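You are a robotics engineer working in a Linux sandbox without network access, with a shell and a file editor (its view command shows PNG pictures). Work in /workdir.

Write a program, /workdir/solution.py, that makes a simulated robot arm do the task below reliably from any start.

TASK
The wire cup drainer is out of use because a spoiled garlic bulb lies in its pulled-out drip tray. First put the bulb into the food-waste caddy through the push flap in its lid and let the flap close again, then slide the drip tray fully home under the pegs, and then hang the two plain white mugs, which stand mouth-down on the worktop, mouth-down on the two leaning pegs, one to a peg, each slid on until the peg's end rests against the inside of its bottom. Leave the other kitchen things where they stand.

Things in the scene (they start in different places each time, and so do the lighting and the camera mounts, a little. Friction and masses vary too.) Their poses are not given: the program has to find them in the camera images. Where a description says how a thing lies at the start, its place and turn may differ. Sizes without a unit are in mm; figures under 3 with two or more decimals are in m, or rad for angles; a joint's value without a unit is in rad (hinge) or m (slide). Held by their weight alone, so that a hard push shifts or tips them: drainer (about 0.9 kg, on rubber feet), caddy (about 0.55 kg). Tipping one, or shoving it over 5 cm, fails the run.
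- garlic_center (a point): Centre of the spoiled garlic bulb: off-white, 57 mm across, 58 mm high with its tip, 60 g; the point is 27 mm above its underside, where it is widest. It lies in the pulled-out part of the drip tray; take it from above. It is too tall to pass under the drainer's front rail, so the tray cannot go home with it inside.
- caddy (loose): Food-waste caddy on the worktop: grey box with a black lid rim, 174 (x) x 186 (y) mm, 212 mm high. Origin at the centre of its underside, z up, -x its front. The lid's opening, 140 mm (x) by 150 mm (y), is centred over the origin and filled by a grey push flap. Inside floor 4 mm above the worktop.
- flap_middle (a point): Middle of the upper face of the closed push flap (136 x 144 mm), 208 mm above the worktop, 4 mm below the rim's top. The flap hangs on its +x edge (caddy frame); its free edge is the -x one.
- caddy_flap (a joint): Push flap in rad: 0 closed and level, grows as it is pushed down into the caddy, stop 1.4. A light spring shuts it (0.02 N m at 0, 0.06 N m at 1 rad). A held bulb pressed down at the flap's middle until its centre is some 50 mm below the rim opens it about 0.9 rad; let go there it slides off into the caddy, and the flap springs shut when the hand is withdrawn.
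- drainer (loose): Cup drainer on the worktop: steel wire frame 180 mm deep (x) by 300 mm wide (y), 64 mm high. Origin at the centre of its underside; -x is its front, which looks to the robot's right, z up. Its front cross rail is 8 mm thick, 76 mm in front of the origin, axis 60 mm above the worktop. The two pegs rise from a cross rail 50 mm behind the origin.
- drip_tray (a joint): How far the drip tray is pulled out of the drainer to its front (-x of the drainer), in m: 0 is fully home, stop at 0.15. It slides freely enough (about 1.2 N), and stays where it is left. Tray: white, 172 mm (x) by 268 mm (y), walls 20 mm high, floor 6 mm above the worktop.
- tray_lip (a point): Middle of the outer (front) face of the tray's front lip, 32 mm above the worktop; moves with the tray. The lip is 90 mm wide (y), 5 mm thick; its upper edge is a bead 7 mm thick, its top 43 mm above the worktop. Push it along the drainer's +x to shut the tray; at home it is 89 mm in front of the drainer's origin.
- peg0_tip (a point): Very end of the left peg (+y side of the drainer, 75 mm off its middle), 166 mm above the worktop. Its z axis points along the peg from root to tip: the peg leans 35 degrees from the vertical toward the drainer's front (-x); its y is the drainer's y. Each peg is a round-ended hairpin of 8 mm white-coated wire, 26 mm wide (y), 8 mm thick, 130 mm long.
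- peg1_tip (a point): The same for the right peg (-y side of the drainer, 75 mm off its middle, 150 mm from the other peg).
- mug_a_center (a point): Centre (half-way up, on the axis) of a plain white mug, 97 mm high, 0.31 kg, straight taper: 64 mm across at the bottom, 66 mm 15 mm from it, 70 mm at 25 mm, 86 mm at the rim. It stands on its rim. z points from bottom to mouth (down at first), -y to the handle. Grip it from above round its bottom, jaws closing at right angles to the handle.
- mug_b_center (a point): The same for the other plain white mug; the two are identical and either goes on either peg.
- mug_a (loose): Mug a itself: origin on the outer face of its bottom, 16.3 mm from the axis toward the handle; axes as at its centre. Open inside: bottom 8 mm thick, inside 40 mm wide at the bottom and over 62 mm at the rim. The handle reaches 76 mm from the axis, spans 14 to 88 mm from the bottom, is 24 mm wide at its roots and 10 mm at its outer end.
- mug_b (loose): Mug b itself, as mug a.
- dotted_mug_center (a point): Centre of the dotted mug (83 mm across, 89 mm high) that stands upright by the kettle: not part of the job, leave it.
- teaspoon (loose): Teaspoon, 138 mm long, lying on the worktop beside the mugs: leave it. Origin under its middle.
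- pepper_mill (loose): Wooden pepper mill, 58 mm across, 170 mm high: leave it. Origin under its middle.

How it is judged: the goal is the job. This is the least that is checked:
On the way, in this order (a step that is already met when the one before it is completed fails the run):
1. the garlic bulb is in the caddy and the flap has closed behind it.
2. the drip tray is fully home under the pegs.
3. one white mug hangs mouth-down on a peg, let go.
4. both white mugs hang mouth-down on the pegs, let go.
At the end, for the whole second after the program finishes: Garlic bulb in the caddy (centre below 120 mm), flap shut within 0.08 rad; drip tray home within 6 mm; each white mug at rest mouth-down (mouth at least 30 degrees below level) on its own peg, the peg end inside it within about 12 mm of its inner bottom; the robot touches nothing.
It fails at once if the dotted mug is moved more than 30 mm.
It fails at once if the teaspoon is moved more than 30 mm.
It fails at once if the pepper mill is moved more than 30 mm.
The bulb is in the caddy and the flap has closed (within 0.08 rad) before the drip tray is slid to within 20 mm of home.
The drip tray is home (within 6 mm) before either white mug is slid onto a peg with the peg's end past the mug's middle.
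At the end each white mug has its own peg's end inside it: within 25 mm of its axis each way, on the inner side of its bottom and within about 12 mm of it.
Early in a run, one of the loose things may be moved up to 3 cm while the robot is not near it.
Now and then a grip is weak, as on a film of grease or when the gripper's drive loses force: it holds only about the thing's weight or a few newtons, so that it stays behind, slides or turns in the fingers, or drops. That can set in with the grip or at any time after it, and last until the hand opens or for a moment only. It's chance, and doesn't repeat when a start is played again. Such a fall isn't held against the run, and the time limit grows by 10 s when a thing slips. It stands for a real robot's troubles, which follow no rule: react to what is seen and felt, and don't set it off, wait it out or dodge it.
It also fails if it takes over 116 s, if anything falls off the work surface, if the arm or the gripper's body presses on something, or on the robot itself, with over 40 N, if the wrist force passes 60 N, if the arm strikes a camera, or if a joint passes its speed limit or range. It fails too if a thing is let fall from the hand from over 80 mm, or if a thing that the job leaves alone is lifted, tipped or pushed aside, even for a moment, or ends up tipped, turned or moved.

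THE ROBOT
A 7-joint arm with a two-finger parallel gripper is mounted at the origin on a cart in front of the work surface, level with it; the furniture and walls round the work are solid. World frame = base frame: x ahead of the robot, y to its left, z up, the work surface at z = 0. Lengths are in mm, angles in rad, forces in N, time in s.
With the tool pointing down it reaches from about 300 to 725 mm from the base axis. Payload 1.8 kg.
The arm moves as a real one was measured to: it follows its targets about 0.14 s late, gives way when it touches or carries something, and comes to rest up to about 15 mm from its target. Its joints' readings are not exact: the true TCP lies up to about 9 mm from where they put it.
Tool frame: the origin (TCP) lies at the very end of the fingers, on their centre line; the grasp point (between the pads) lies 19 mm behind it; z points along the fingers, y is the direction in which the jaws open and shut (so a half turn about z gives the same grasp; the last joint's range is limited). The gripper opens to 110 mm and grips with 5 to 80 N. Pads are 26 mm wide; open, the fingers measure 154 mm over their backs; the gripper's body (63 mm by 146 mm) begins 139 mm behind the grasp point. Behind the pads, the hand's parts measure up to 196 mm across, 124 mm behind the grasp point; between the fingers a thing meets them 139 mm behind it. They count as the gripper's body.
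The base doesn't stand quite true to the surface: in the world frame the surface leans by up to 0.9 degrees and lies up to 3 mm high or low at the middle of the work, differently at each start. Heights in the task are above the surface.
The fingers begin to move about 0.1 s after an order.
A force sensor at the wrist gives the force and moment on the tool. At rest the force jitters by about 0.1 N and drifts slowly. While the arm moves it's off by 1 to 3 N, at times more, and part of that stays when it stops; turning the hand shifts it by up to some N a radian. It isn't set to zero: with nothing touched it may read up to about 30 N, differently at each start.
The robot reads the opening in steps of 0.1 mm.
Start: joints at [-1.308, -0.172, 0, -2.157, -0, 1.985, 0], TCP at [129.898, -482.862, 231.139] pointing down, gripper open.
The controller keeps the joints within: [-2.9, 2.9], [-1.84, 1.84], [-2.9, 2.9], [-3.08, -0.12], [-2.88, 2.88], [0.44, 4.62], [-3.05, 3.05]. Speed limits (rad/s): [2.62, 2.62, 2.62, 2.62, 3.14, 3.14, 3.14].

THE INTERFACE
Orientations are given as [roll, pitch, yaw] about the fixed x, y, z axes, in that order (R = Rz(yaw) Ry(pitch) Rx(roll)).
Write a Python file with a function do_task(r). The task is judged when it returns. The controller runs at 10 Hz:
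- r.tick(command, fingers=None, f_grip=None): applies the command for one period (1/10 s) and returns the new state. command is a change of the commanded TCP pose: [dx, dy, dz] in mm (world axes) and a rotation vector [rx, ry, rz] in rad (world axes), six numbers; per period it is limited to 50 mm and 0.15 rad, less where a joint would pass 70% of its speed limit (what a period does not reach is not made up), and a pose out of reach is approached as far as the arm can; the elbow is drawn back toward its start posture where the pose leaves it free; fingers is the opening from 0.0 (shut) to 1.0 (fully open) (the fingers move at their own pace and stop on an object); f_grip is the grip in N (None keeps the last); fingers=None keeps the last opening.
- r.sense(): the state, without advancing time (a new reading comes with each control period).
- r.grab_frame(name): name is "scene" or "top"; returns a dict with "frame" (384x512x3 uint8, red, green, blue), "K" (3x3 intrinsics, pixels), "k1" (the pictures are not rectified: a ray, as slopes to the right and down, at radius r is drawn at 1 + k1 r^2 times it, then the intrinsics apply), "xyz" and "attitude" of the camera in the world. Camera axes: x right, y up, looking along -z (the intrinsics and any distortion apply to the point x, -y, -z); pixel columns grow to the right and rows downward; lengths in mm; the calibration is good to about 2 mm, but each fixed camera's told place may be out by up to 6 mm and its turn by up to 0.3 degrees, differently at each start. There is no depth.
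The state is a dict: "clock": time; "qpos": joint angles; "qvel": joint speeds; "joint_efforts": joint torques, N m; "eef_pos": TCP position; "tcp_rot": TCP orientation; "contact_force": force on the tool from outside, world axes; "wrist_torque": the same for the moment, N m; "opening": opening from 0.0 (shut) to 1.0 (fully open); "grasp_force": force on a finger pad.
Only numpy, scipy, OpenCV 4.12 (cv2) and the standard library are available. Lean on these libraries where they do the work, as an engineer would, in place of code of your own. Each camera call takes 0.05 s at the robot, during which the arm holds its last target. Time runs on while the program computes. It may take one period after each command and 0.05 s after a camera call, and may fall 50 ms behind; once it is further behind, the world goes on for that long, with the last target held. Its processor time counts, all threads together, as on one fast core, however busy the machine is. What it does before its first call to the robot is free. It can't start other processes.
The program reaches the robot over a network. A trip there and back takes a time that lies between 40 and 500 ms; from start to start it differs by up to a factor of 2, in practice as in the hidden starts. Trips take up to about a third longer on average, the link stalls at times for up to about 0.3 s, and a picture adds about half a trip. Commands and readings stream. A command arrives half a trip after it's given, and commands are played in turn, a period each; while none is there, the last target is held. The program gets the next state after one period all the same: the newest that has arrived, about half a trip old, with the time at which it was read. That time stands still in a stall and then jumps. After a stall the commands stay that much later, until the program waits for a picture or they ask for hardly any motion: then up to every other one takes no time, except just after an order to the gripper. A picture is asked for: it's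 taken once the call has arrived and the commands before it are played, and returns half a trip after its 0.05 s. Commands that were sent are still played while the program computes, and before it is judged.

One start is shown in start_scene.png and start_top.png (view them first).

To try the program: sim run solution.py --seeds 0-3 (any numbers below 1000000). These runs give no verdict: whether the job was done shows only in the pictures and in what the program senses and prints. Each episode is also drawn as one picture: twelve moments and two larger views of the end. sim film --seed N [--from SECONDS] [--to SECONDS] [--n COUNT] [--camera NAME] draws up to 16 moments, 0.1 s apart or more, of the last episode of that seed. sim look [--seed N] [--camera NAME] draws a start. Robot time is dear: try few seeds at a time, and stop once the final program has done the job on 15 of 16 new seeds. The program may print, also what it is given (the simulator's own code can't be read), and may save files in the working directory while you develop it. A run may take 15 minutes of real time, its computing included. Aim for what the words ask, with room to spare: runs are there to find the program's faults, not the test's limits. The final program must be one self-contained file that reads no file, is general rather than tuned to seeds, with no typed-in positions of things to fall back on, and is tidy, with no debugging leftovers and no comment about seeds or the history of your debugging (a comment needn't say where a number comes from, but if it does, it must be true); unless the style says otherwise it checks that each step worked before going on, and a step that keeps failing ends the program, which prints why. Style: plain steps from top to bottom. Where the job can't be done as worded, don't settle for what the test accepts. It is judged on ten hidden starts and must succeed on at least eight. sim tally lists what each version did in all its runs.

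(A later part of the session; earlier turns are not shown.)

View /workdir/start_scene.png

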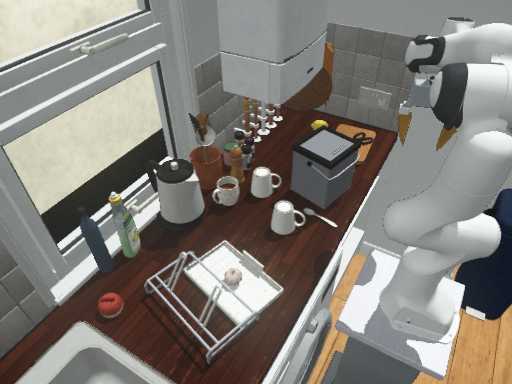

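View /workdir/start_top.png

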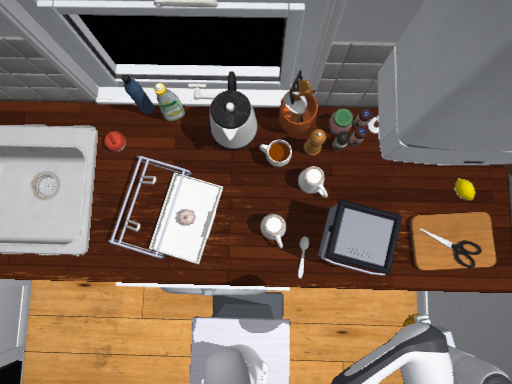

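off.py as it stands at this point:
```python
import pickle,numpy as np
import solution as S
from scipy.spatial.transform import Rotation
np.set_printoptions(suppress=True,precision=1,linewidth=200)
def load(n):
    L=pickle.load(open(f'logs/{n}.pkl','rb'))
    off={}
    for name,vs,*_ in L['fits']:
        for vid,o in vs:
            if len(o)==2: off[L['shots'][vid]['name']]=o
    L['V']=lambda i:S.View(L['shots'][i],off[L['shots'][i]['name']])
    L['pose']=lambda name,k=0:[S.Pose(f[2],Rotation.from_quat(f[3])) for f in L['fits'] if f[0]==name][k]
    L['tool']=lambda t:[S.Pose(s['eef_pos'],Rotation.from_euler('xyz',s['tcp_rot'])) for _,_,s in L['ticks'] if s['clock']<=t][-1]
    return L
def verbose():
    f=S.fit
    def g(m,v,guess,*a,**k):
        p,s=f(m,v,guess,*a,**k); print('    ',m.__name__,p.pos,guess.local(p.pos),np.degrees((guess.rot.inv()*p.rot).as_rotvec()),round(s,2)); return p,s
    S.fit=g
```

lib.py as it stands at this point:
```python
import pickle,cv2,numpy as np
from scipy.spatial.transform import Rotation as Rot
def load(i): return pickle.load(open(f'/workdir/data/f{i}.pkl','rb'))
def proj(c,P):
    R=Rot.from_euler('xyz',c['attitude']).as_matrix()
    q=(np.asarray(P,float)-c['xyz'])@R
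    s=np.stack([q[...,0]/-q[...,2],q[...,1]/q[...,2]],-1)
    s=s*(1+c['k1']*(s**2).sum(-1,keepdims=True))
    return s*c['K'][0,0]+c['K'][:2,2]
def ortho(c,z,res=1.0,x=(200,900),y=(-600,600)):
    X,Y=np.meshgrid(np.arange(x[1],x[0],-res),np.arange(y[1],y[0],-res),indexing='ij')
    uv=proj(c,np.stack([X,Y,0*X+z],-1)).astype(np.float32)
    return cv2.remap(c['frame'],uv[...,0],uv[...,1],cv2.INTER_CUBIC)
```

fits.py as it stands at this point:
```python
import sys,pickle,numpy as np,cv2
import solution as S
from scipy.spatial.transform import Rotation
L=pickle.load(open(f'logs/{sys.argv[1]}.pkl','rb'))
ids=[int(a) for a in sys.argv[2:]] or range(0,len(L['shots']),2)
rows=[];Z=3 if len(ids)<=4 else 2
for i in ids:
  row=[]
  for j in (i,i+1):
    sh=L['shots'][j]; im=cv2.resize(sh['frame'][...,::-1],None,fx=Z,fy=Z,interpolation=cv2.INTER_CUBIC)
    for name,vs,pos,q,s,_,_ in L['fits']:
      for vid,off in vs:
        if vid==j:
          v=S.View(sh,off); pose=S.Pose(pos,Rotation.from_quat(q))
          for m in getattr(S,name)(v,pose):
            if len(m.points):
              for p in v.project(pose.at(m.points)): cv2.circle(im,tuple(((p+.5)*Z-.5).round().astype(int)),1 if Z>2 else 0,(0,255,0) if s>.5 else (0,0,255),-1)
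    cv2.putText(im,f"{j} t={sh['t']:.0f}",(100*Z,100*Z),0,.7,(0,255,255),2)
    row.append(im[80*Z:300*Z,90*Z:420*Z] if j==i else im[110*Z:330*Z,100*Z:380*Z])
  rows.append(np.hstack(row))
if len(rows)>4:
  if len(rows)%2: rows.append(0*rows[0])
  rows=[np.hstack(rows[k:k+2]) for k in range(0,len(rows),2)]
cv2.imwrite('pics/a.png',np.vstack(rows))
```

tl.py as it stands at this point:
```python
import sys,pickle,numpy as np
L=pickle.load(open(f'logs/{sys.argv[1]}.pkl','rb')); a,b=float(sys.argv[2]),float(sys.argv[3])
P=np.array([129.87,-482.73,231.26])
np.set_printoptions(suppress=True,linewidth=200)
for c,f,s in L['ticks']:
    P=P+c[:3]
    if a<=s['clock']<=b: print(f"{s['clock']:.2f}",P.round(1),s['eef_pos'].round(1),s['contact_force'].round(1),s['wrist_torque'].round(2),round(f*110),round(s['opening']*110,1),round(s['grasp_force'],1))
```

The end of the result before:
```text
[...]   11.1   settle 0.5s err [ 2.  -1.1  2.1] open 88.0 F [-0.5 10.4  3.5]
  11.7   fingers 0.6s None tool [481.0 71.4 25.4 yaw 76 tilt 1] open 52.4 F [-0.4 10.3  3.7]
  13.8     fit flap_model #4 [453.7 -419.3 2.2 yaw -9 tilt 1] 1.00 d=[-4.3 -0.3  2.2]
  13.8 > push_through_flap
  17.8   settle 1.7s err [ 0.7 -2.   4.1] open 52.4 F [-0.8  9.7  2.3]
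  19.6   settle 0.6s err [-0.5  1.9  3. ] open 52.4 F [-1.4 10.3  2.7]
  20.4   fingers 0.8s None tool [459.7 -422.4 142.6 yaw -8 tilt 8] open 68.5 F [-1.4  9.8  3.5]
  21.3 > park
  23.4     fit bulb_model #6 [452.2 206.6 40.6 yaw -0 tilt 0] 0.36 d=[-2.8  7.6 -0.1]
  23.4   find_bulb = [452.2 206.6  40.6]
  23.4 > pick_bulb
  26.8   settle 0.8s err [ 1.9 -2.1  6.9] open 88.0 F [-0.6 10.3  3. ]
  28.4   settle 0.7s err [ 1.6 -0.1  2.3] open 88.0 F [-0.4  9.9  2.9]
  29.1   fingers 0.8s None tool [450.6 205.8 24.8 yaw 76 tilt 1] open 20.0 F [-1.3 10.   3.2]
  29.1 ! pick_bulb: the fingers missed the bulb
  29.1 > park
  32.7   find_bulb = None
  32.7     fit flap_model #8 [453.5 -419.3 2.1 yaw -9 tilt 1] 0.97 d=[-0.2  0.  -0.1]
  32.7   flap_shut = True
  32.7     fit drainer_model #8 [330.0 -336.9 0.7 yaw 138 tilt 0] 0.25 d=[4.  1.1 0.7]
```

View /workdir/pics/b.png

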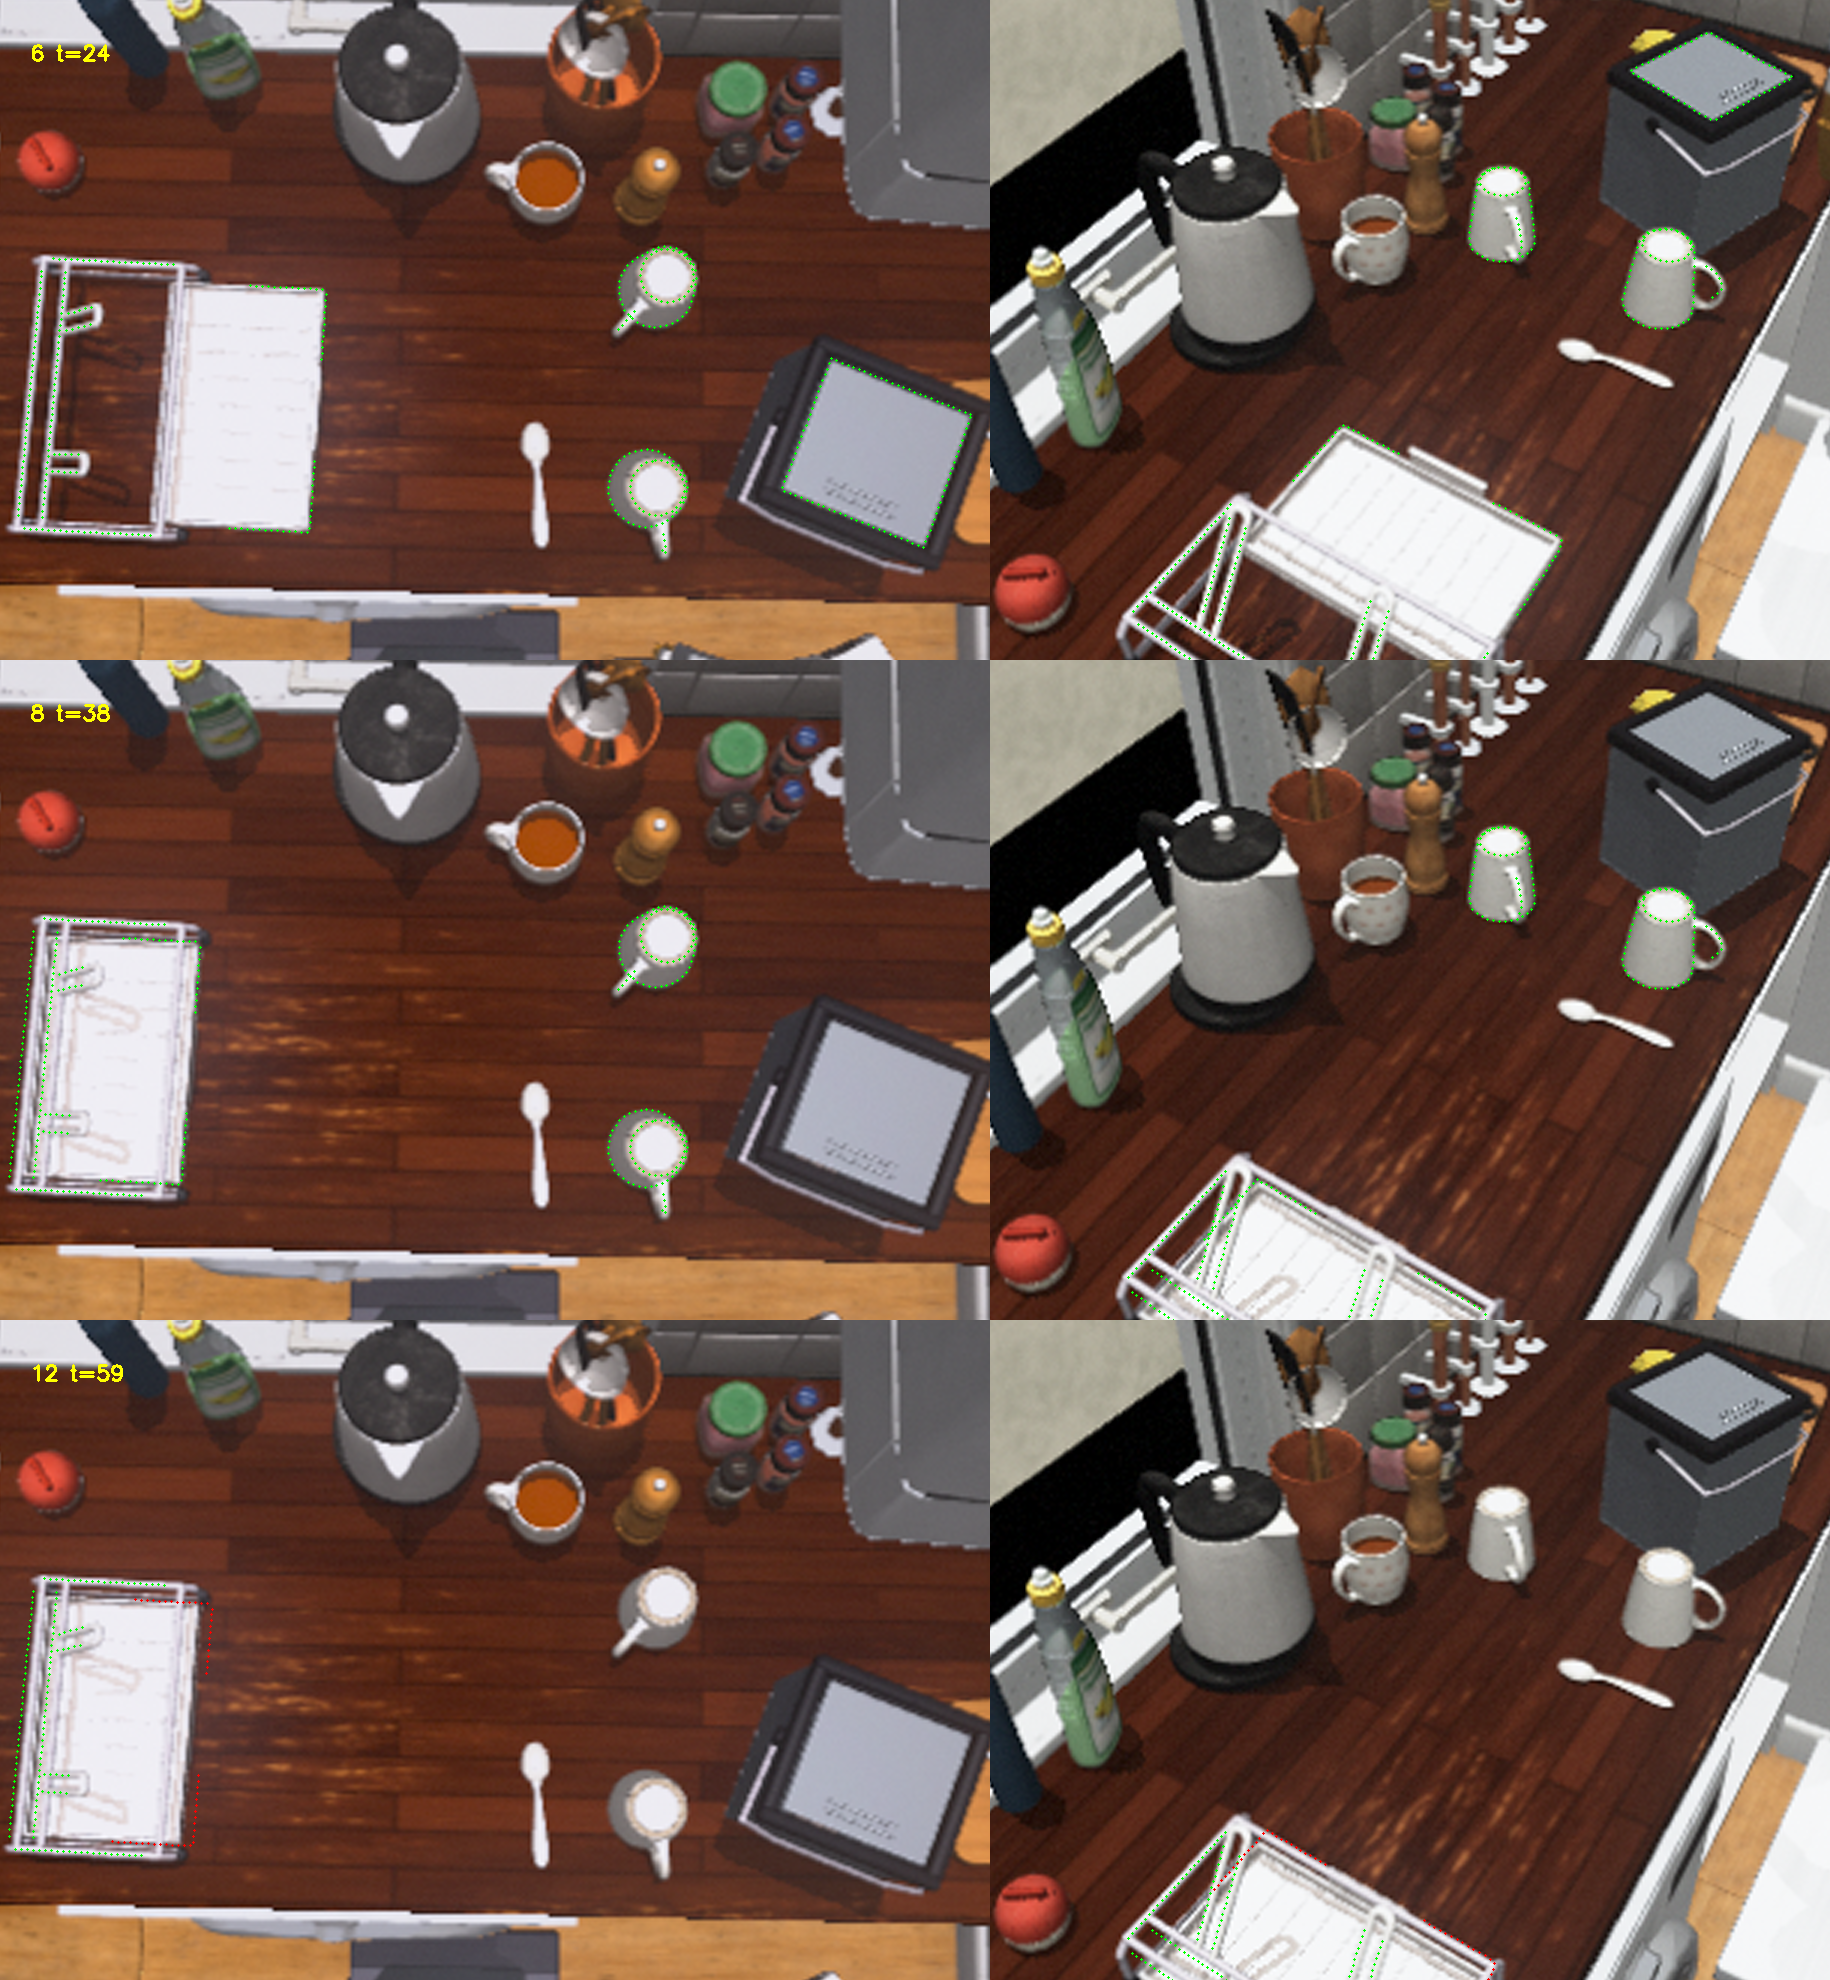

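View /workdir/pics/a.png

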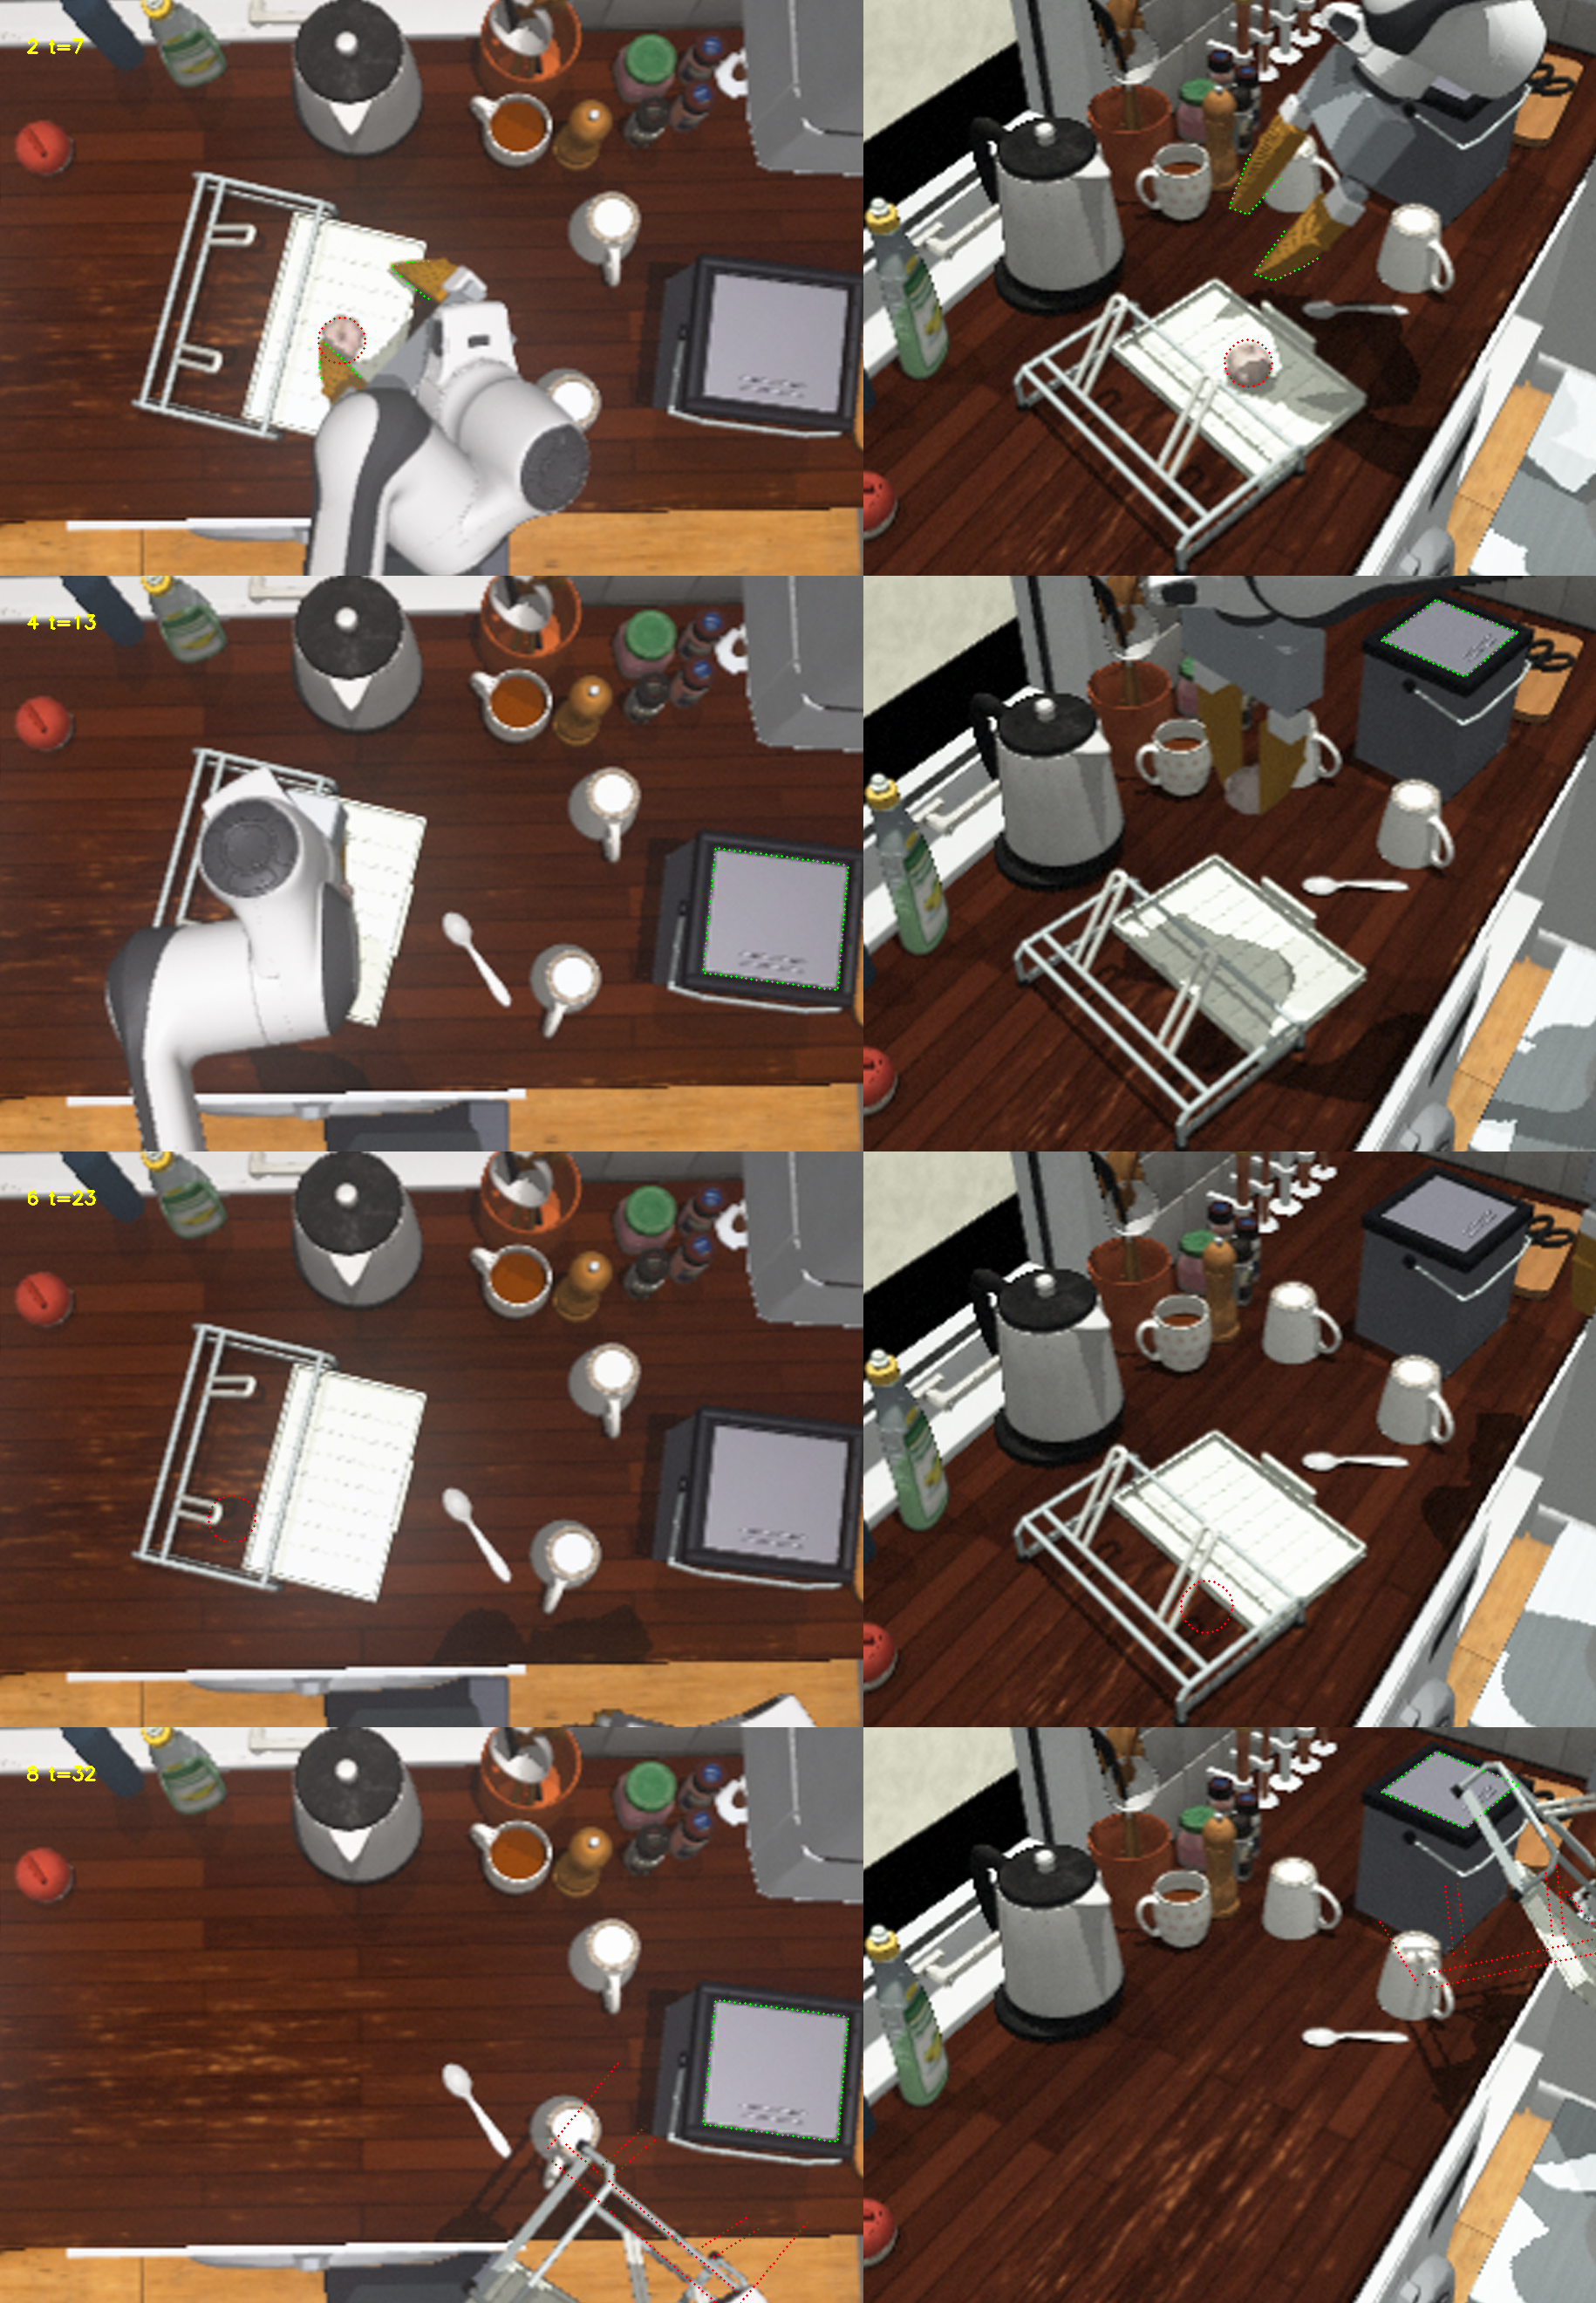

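```bash
cd /workdir; python3 - <<'E'
from off import *
import glob,os,cv2
from lib import load as l0
for f in sorted(glob.glob('logs/3*.pkl')):
    n=f[5:-4];L=load(n);V=L['V']
    c=L['pose']('flap_model');dr=L['pose']('drainer_model')
    v=[V(6),V(7)]
    ms=S.standing_mugs(v)
    out=[]
    for m in ms:
        l=c.local(m.pos); out.append(f"{l[:2]} dyaw {np.degrees(m.yaw-c.yaw):.0f} z {m.pos[2]-62:.0f}")
    b=L['pose']('bulb_model')
    # colours
    cols=[]
    for i in (2,3):
        u=V(i).project(b.pos[None])[0].round().astype(int); p=L['shots'][i]['frame'][u[1]-5:u[1]+6,u[0]-5:u[0]+6].reshape(-1,3)
        cols.append(np.percentile(p.min(1),[10,50]))
    pl=v[0].plan(v[0].pale,0); haze=np.percentile(cv2.erode(pl,np.ones((5,5)))[S.IN_REACH&(S.PLAN_Y>-150)&(S.PLAN_Y<450)&(pl<110)&(S.PLAN_X<680)],[50,97])
    print(n,f"cz {c.pos[2]:.0f} dz {dr.pos[2]:.0f}",out,cols,haze)
E
python3 fits.py 369.439 0 2; cp pics/a.png pics/b.png; sim film --seed 9 --from 39 --to 49 --n 12
```

View /workdir/pics/b.png

```text
344.946 cz 6 dz 2 ['[ 63.2 272.6] dyaw 5 z 5', '[118.7 394.8] dyaw 11 z 5'] [array([159., 185.]), array([124., 178.])] [12.  16.8]
347.363 cz 1 dz -1 ['[-101.7  362.8] dyaw 27 z -1', '[ 65.2 328. ] dyaw 56 z -1'] [array([106., 141.]), array([ 97., 144.])] [11.5 16.2]
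355.223 cz -2 dz 6 ['[-35.5 265. ] dyaw 1 z 1', '[ 89.5 244.5] dyaw -8 z -1'] [array([161., 194.]), array([161., 207.])] [10.9 15.6]
357.996 cz -5 dz 2 ['[ 10.6 172.4] dyaw -5 z -5', '[193.  334.6] dyaw -31 z -0'] [array([  4., 140.]), array([140., 192.])] [14.3 19.1]
360.606 cz -5 dz 9 ['[-48.8 230.4] dyaw 41 z -2', '[111.6 295.3] dyaw 47 z -1'] [array([124., 159.]), array([128., 190.])] [12.1 16.6]
361.290 cz 1 dz 6 ['[-159.1  226.1] dyaw 57 z 3', '[-35.5 382.7] dyaw -4 z 3'] [array([152., 190.]), array([161., 192.])] [10.5 15.2]
367.163 cz 4 dz -0 ['[-47.7 151.7] dyaw 29 z 2', '[ 86. 360.] dyaw -27 z -1'] [array([153., 187.]), array([158., 199.])] [ 9.8 17. ]
369.439 cz -12 dz 11 ['[-33.2 402.4] dyaw 49 z 0', '[-97.4 210.4] dyaw 27 z -10'] [array([155., 194.]), array([158., 199.])] [12.2 16.4]
378.287 cz 2 dz 7 ['[106.4 242.2] dyaw -21 z 1', '[-106.1  170.5] dyaw 32 z 3'] [array([165., 195.]), array([184., 212.])] [31.7 52.4]
382.416 cz 0 dz 9 ['[-181.7  171.2] dyaw -12 z 3', '[ 23.7 313.3] dyaw -19 z 3'] [array([150., 174.]), array([156., 179.])] [31.3 44.3]
391.167 cz 2 dz 8 ['[-87.1 198.3] dyaw -13 z 3', '[136.9 175.3] dyaw 14 z 1'] [array([104., 169.]), array([109., 154.])] [36.2 57.2]
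393.051 cz 6 dz 4 ['[-102.5  270.5] dyaw 31 z 4', '[ 51.6 303.9] dyaw -8 z 1'] [array([157., 199.]), array([148., 197.])] [11.2 16. ]
picture: /workdir/pics/part_0_9.png
```

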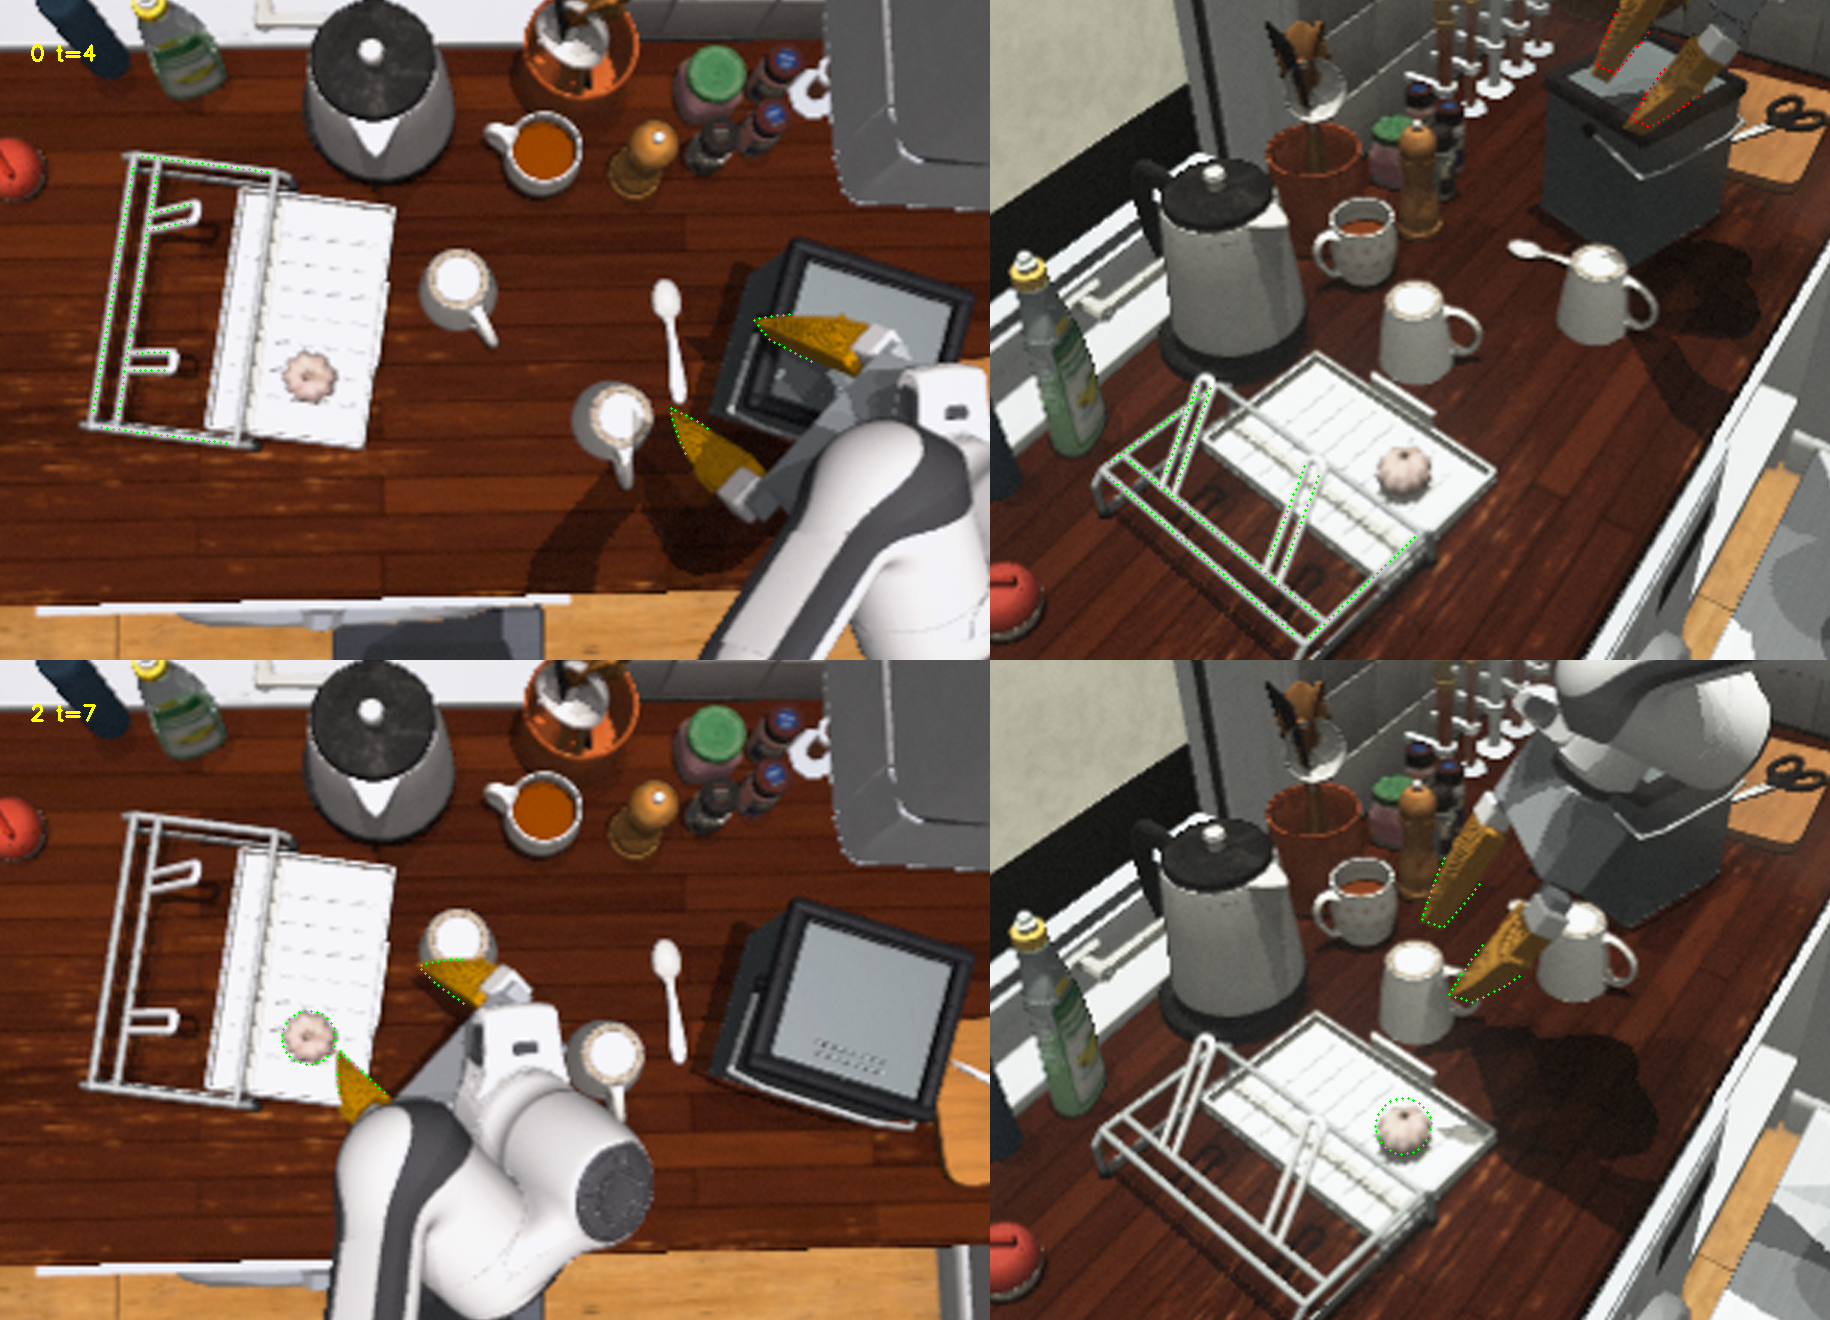

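View /workdir/pics/part_0_9.png

```bash
cd /workdir; python3 - <<'E'
from off import *
import glob,cv2
T=[]
for n in ('369.439','347.363','382.416','361.290'):
  L=load(n)
  for i in (1,3):
    v=S.View(L['shots'][i]); t=L['tool'](L['shots'][i]['t']); x,y=v.project(t.pos[None])[0].astype(int)
    f=L['shots'][i]['frame'].astype(np.float32); r,g,b=cv2.split(f)
    new=np.clip(250*((np.minimum(g,.8*r)-b)/(r+6)-.15),0,100)
    T.append(np.vstack([cv2.resize(a[y-40:y+20,x-20:x+40].clip(0,255).astype(np.uint8),None,fx=4,fy=4,interpolation=cv2.INTER_NEAREST) for a in (f[...,::-1]*1.5,np.dstack([v.amber*2.5]*3),np.dstack([new*2.5]*3))]))
cv2.imwrite('pics/a.png',np.hstack(T))
E
python3 tl.py 367.163 44.5 49.5 | awk 'NR%2'; grep flap_model logs/367.163.txt
```

View /workdir/pics/a.png

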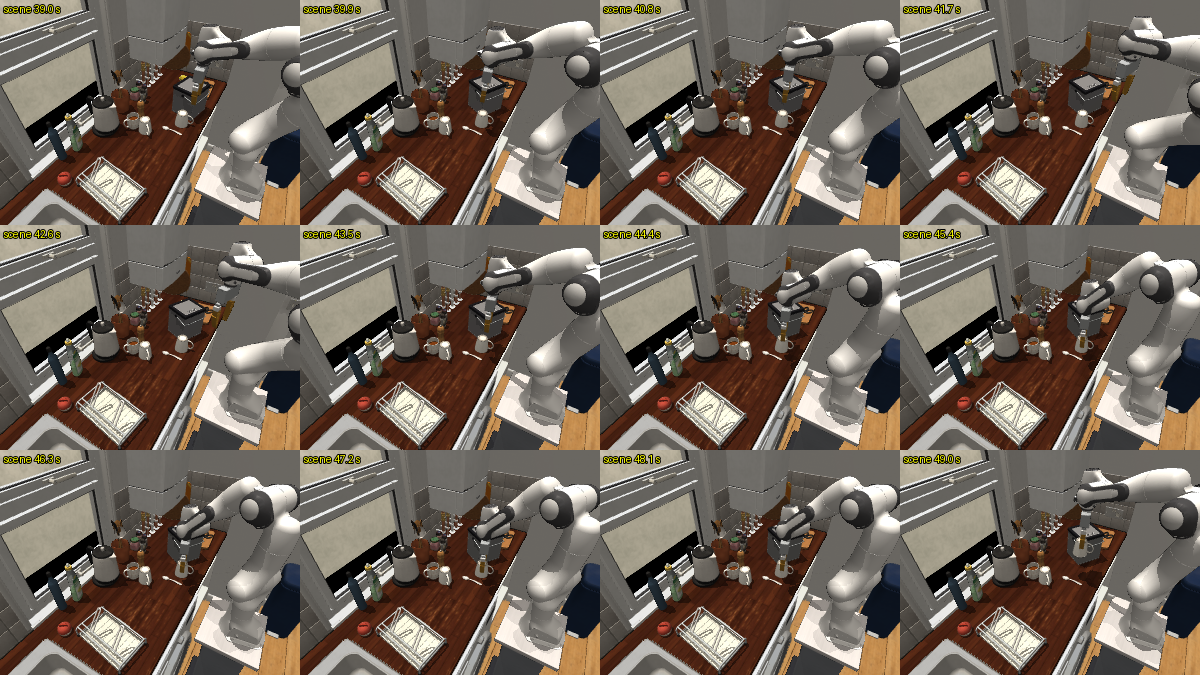

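```text
44.56 [ 395.4 -236.6   74.6] [ 393.8 -239.   114.2] [-2.9 -1.5 -2.4] [ 0.02 -0.02  0.03] 100 100.0 0.1
44.77 [ 395.4 -236.6   63.6] [ 394.  -238.8  101.9] [-3.5 -0.9 -2.4] [ 0.07  0.12 -0.01] 100 100.0 0.6
44.95 [ 395.4 -236.6   63.6] [ 392.4 -237.5   82.7] [-1.9 -2.4 -3.3] [ 0.04 -0.01  0.05] 100 100.0 0.0
45.15 [ 395.4 -236.6   63.6] [ 391.9 -236.9   65.3] [-3.1 -1.1 -3.7] [ 0.08  0.09 -0.01] 100 100.0 0.5
45.38 [ 395.4 -236.6   63.6] [ 391.6 -236.7   62.4] [-3.4 -0.7 -2.9] [ 0.13  0.1  -0.01] 100 100.0 0.5
45.57 [ 398.3 -236.5   63.6] [ 391.6 -236.7   62.4] [-3.5 -0.6 -3.1] [ 0.11  0.11 -0.01] 100 100.0 0.5
45.77 [ 399.3 -236.5   63.6] [ 391.6 -236.7   62.4] [-3.4 -0.8 -3.3] [ 0.11  0.12 -0.01] 100 100.0 0.5
45.97 [ 399.3 -236.5   63.6] [ 391.6 -236.7   62.4] [-3.6 -0.8 -3.2] [ 0.14  0.15 -0.02] 100 100.0 0.5
46.17 [ 399.3 -236.5   63.6] [ 391.6 -236.7   62.4] [-3.6 -0.8 -3.1] [ 0.14  0.15 -0.02] 100 100.0 0.6
46.38 [ 400.2 -236.4   63.6] [ 391.6 -236.7   62.4] [-3.5 -0.7 -3.2] [ 0.14  0.14 -0.02] 100 100.0 0.6
46.58 [ 403.1 -236.3   63.6] [ 391.6 -236.7   62.4] [-3.7 -0.9 -3.2] [ 0.13  0.14 -0.01] 100 100.0 0.6
46.77 [ 403.1 -236.3   63.6] [ 391.8 -236.7   62.4] [-3.7 -0.9 -3.7] [ 0.09  0.15 -0.03] 100 100.0 0.4
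46.96 [ 403.1 -236.3   63.6] [ 392.4 -236.6   62.6] [-3.4 -0.8 -3.6] [ 0.08  0.15 -0.02] 100 100.0 0.4
47.17 [ 403.1 -236.3   63.6] [ 392.6 -236.6   62.6] [-3.8 -0.9 -3.7] [ 0.07  0.14 -0.03] 0 100.0 0.4
47.38 [ 403.1 -236.3   63.6] [ 392.6 -236.6   62.6] [-3.7 -1.1 -3.7] [ 0.08  0.15 -0.03] 0 100.0 0.4
47.58 [ 403.1 -236.3   63.6] [ 393.9 -236.9   63. ] [-2.5 -0.8 -5. ] [ 0.3  -0.2   0.02] 0 68.5 49.3
47.73 [ 403.1 -236.3   66.9] [ 394.1 -236.9   62.9] [-3.5 -1.2 -3.8] [0.03 0.15 0.06] 0 68.6 49.4
47.98 [ 403.1 -236.3   96. ] [ 394.1 -236.9   62.9] [-3.4 -1.3 -3.7] [0.04 0.14 0.06] 0 68.6 49.4
48.18 [ 403.1 -236.3  151. ] [ 394.9 -237.4   63.7] [-2.8 -0.9 -6.5] [ 0.02 -0.05  0.05] 0 68.5 49.3
48.38 [ 403.5 -235.   207.9] [ 396.9 -239.    79.7] [-3.4 -1.8 -9.7] [ 0.   -0.08  0.04] 0 68.5 49.3
48.58 [ 409.9 -216.1  246.2] [ 400.8 -242.2  131.8] [-3.7 -1.5 -5.3] [-0.05 -0.17  0.04] 0 68.5 49.3
48.73 [ 425.7 -169.3  255.1] [ 402.  -242.4  178.6] [-2.7 -1.6 -5.9] [-0.11 -0.09  0.04] 0 68.5 49.3
48.98 [ 444.3 -114.1  255.1] [ 409.7 -220.5  238.7] [-3.3 -1.5 -4.8] [-0.26  0.11  0.04] 0 68.5 49.3
49.17 [462.8 -58.9 255.1] [ 426.9 -178.4  248.9] [-2.9 -1.4 -4.7] [-0.23  0.13  0.04] 0 68.5 49.3
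49.34 [481.4  -3.7 255.2] [ 444.5 -127.5  248. ] [-3.1 -1.4 -4.4] [-0.27  0.12  0.04] 0 68.5 49.3
  14.5     fit flap_model #4 [406.2 -395.5 4.0 yaw -13 tilt 1] 1.00 d=[-3.8 -0.5  4. ]
  24.2     fit flap_model #6 [405.7 -395.4 4.1 yaw -13 tilt 1] 1.00 d=[-0.4  0.1  0.1]
```

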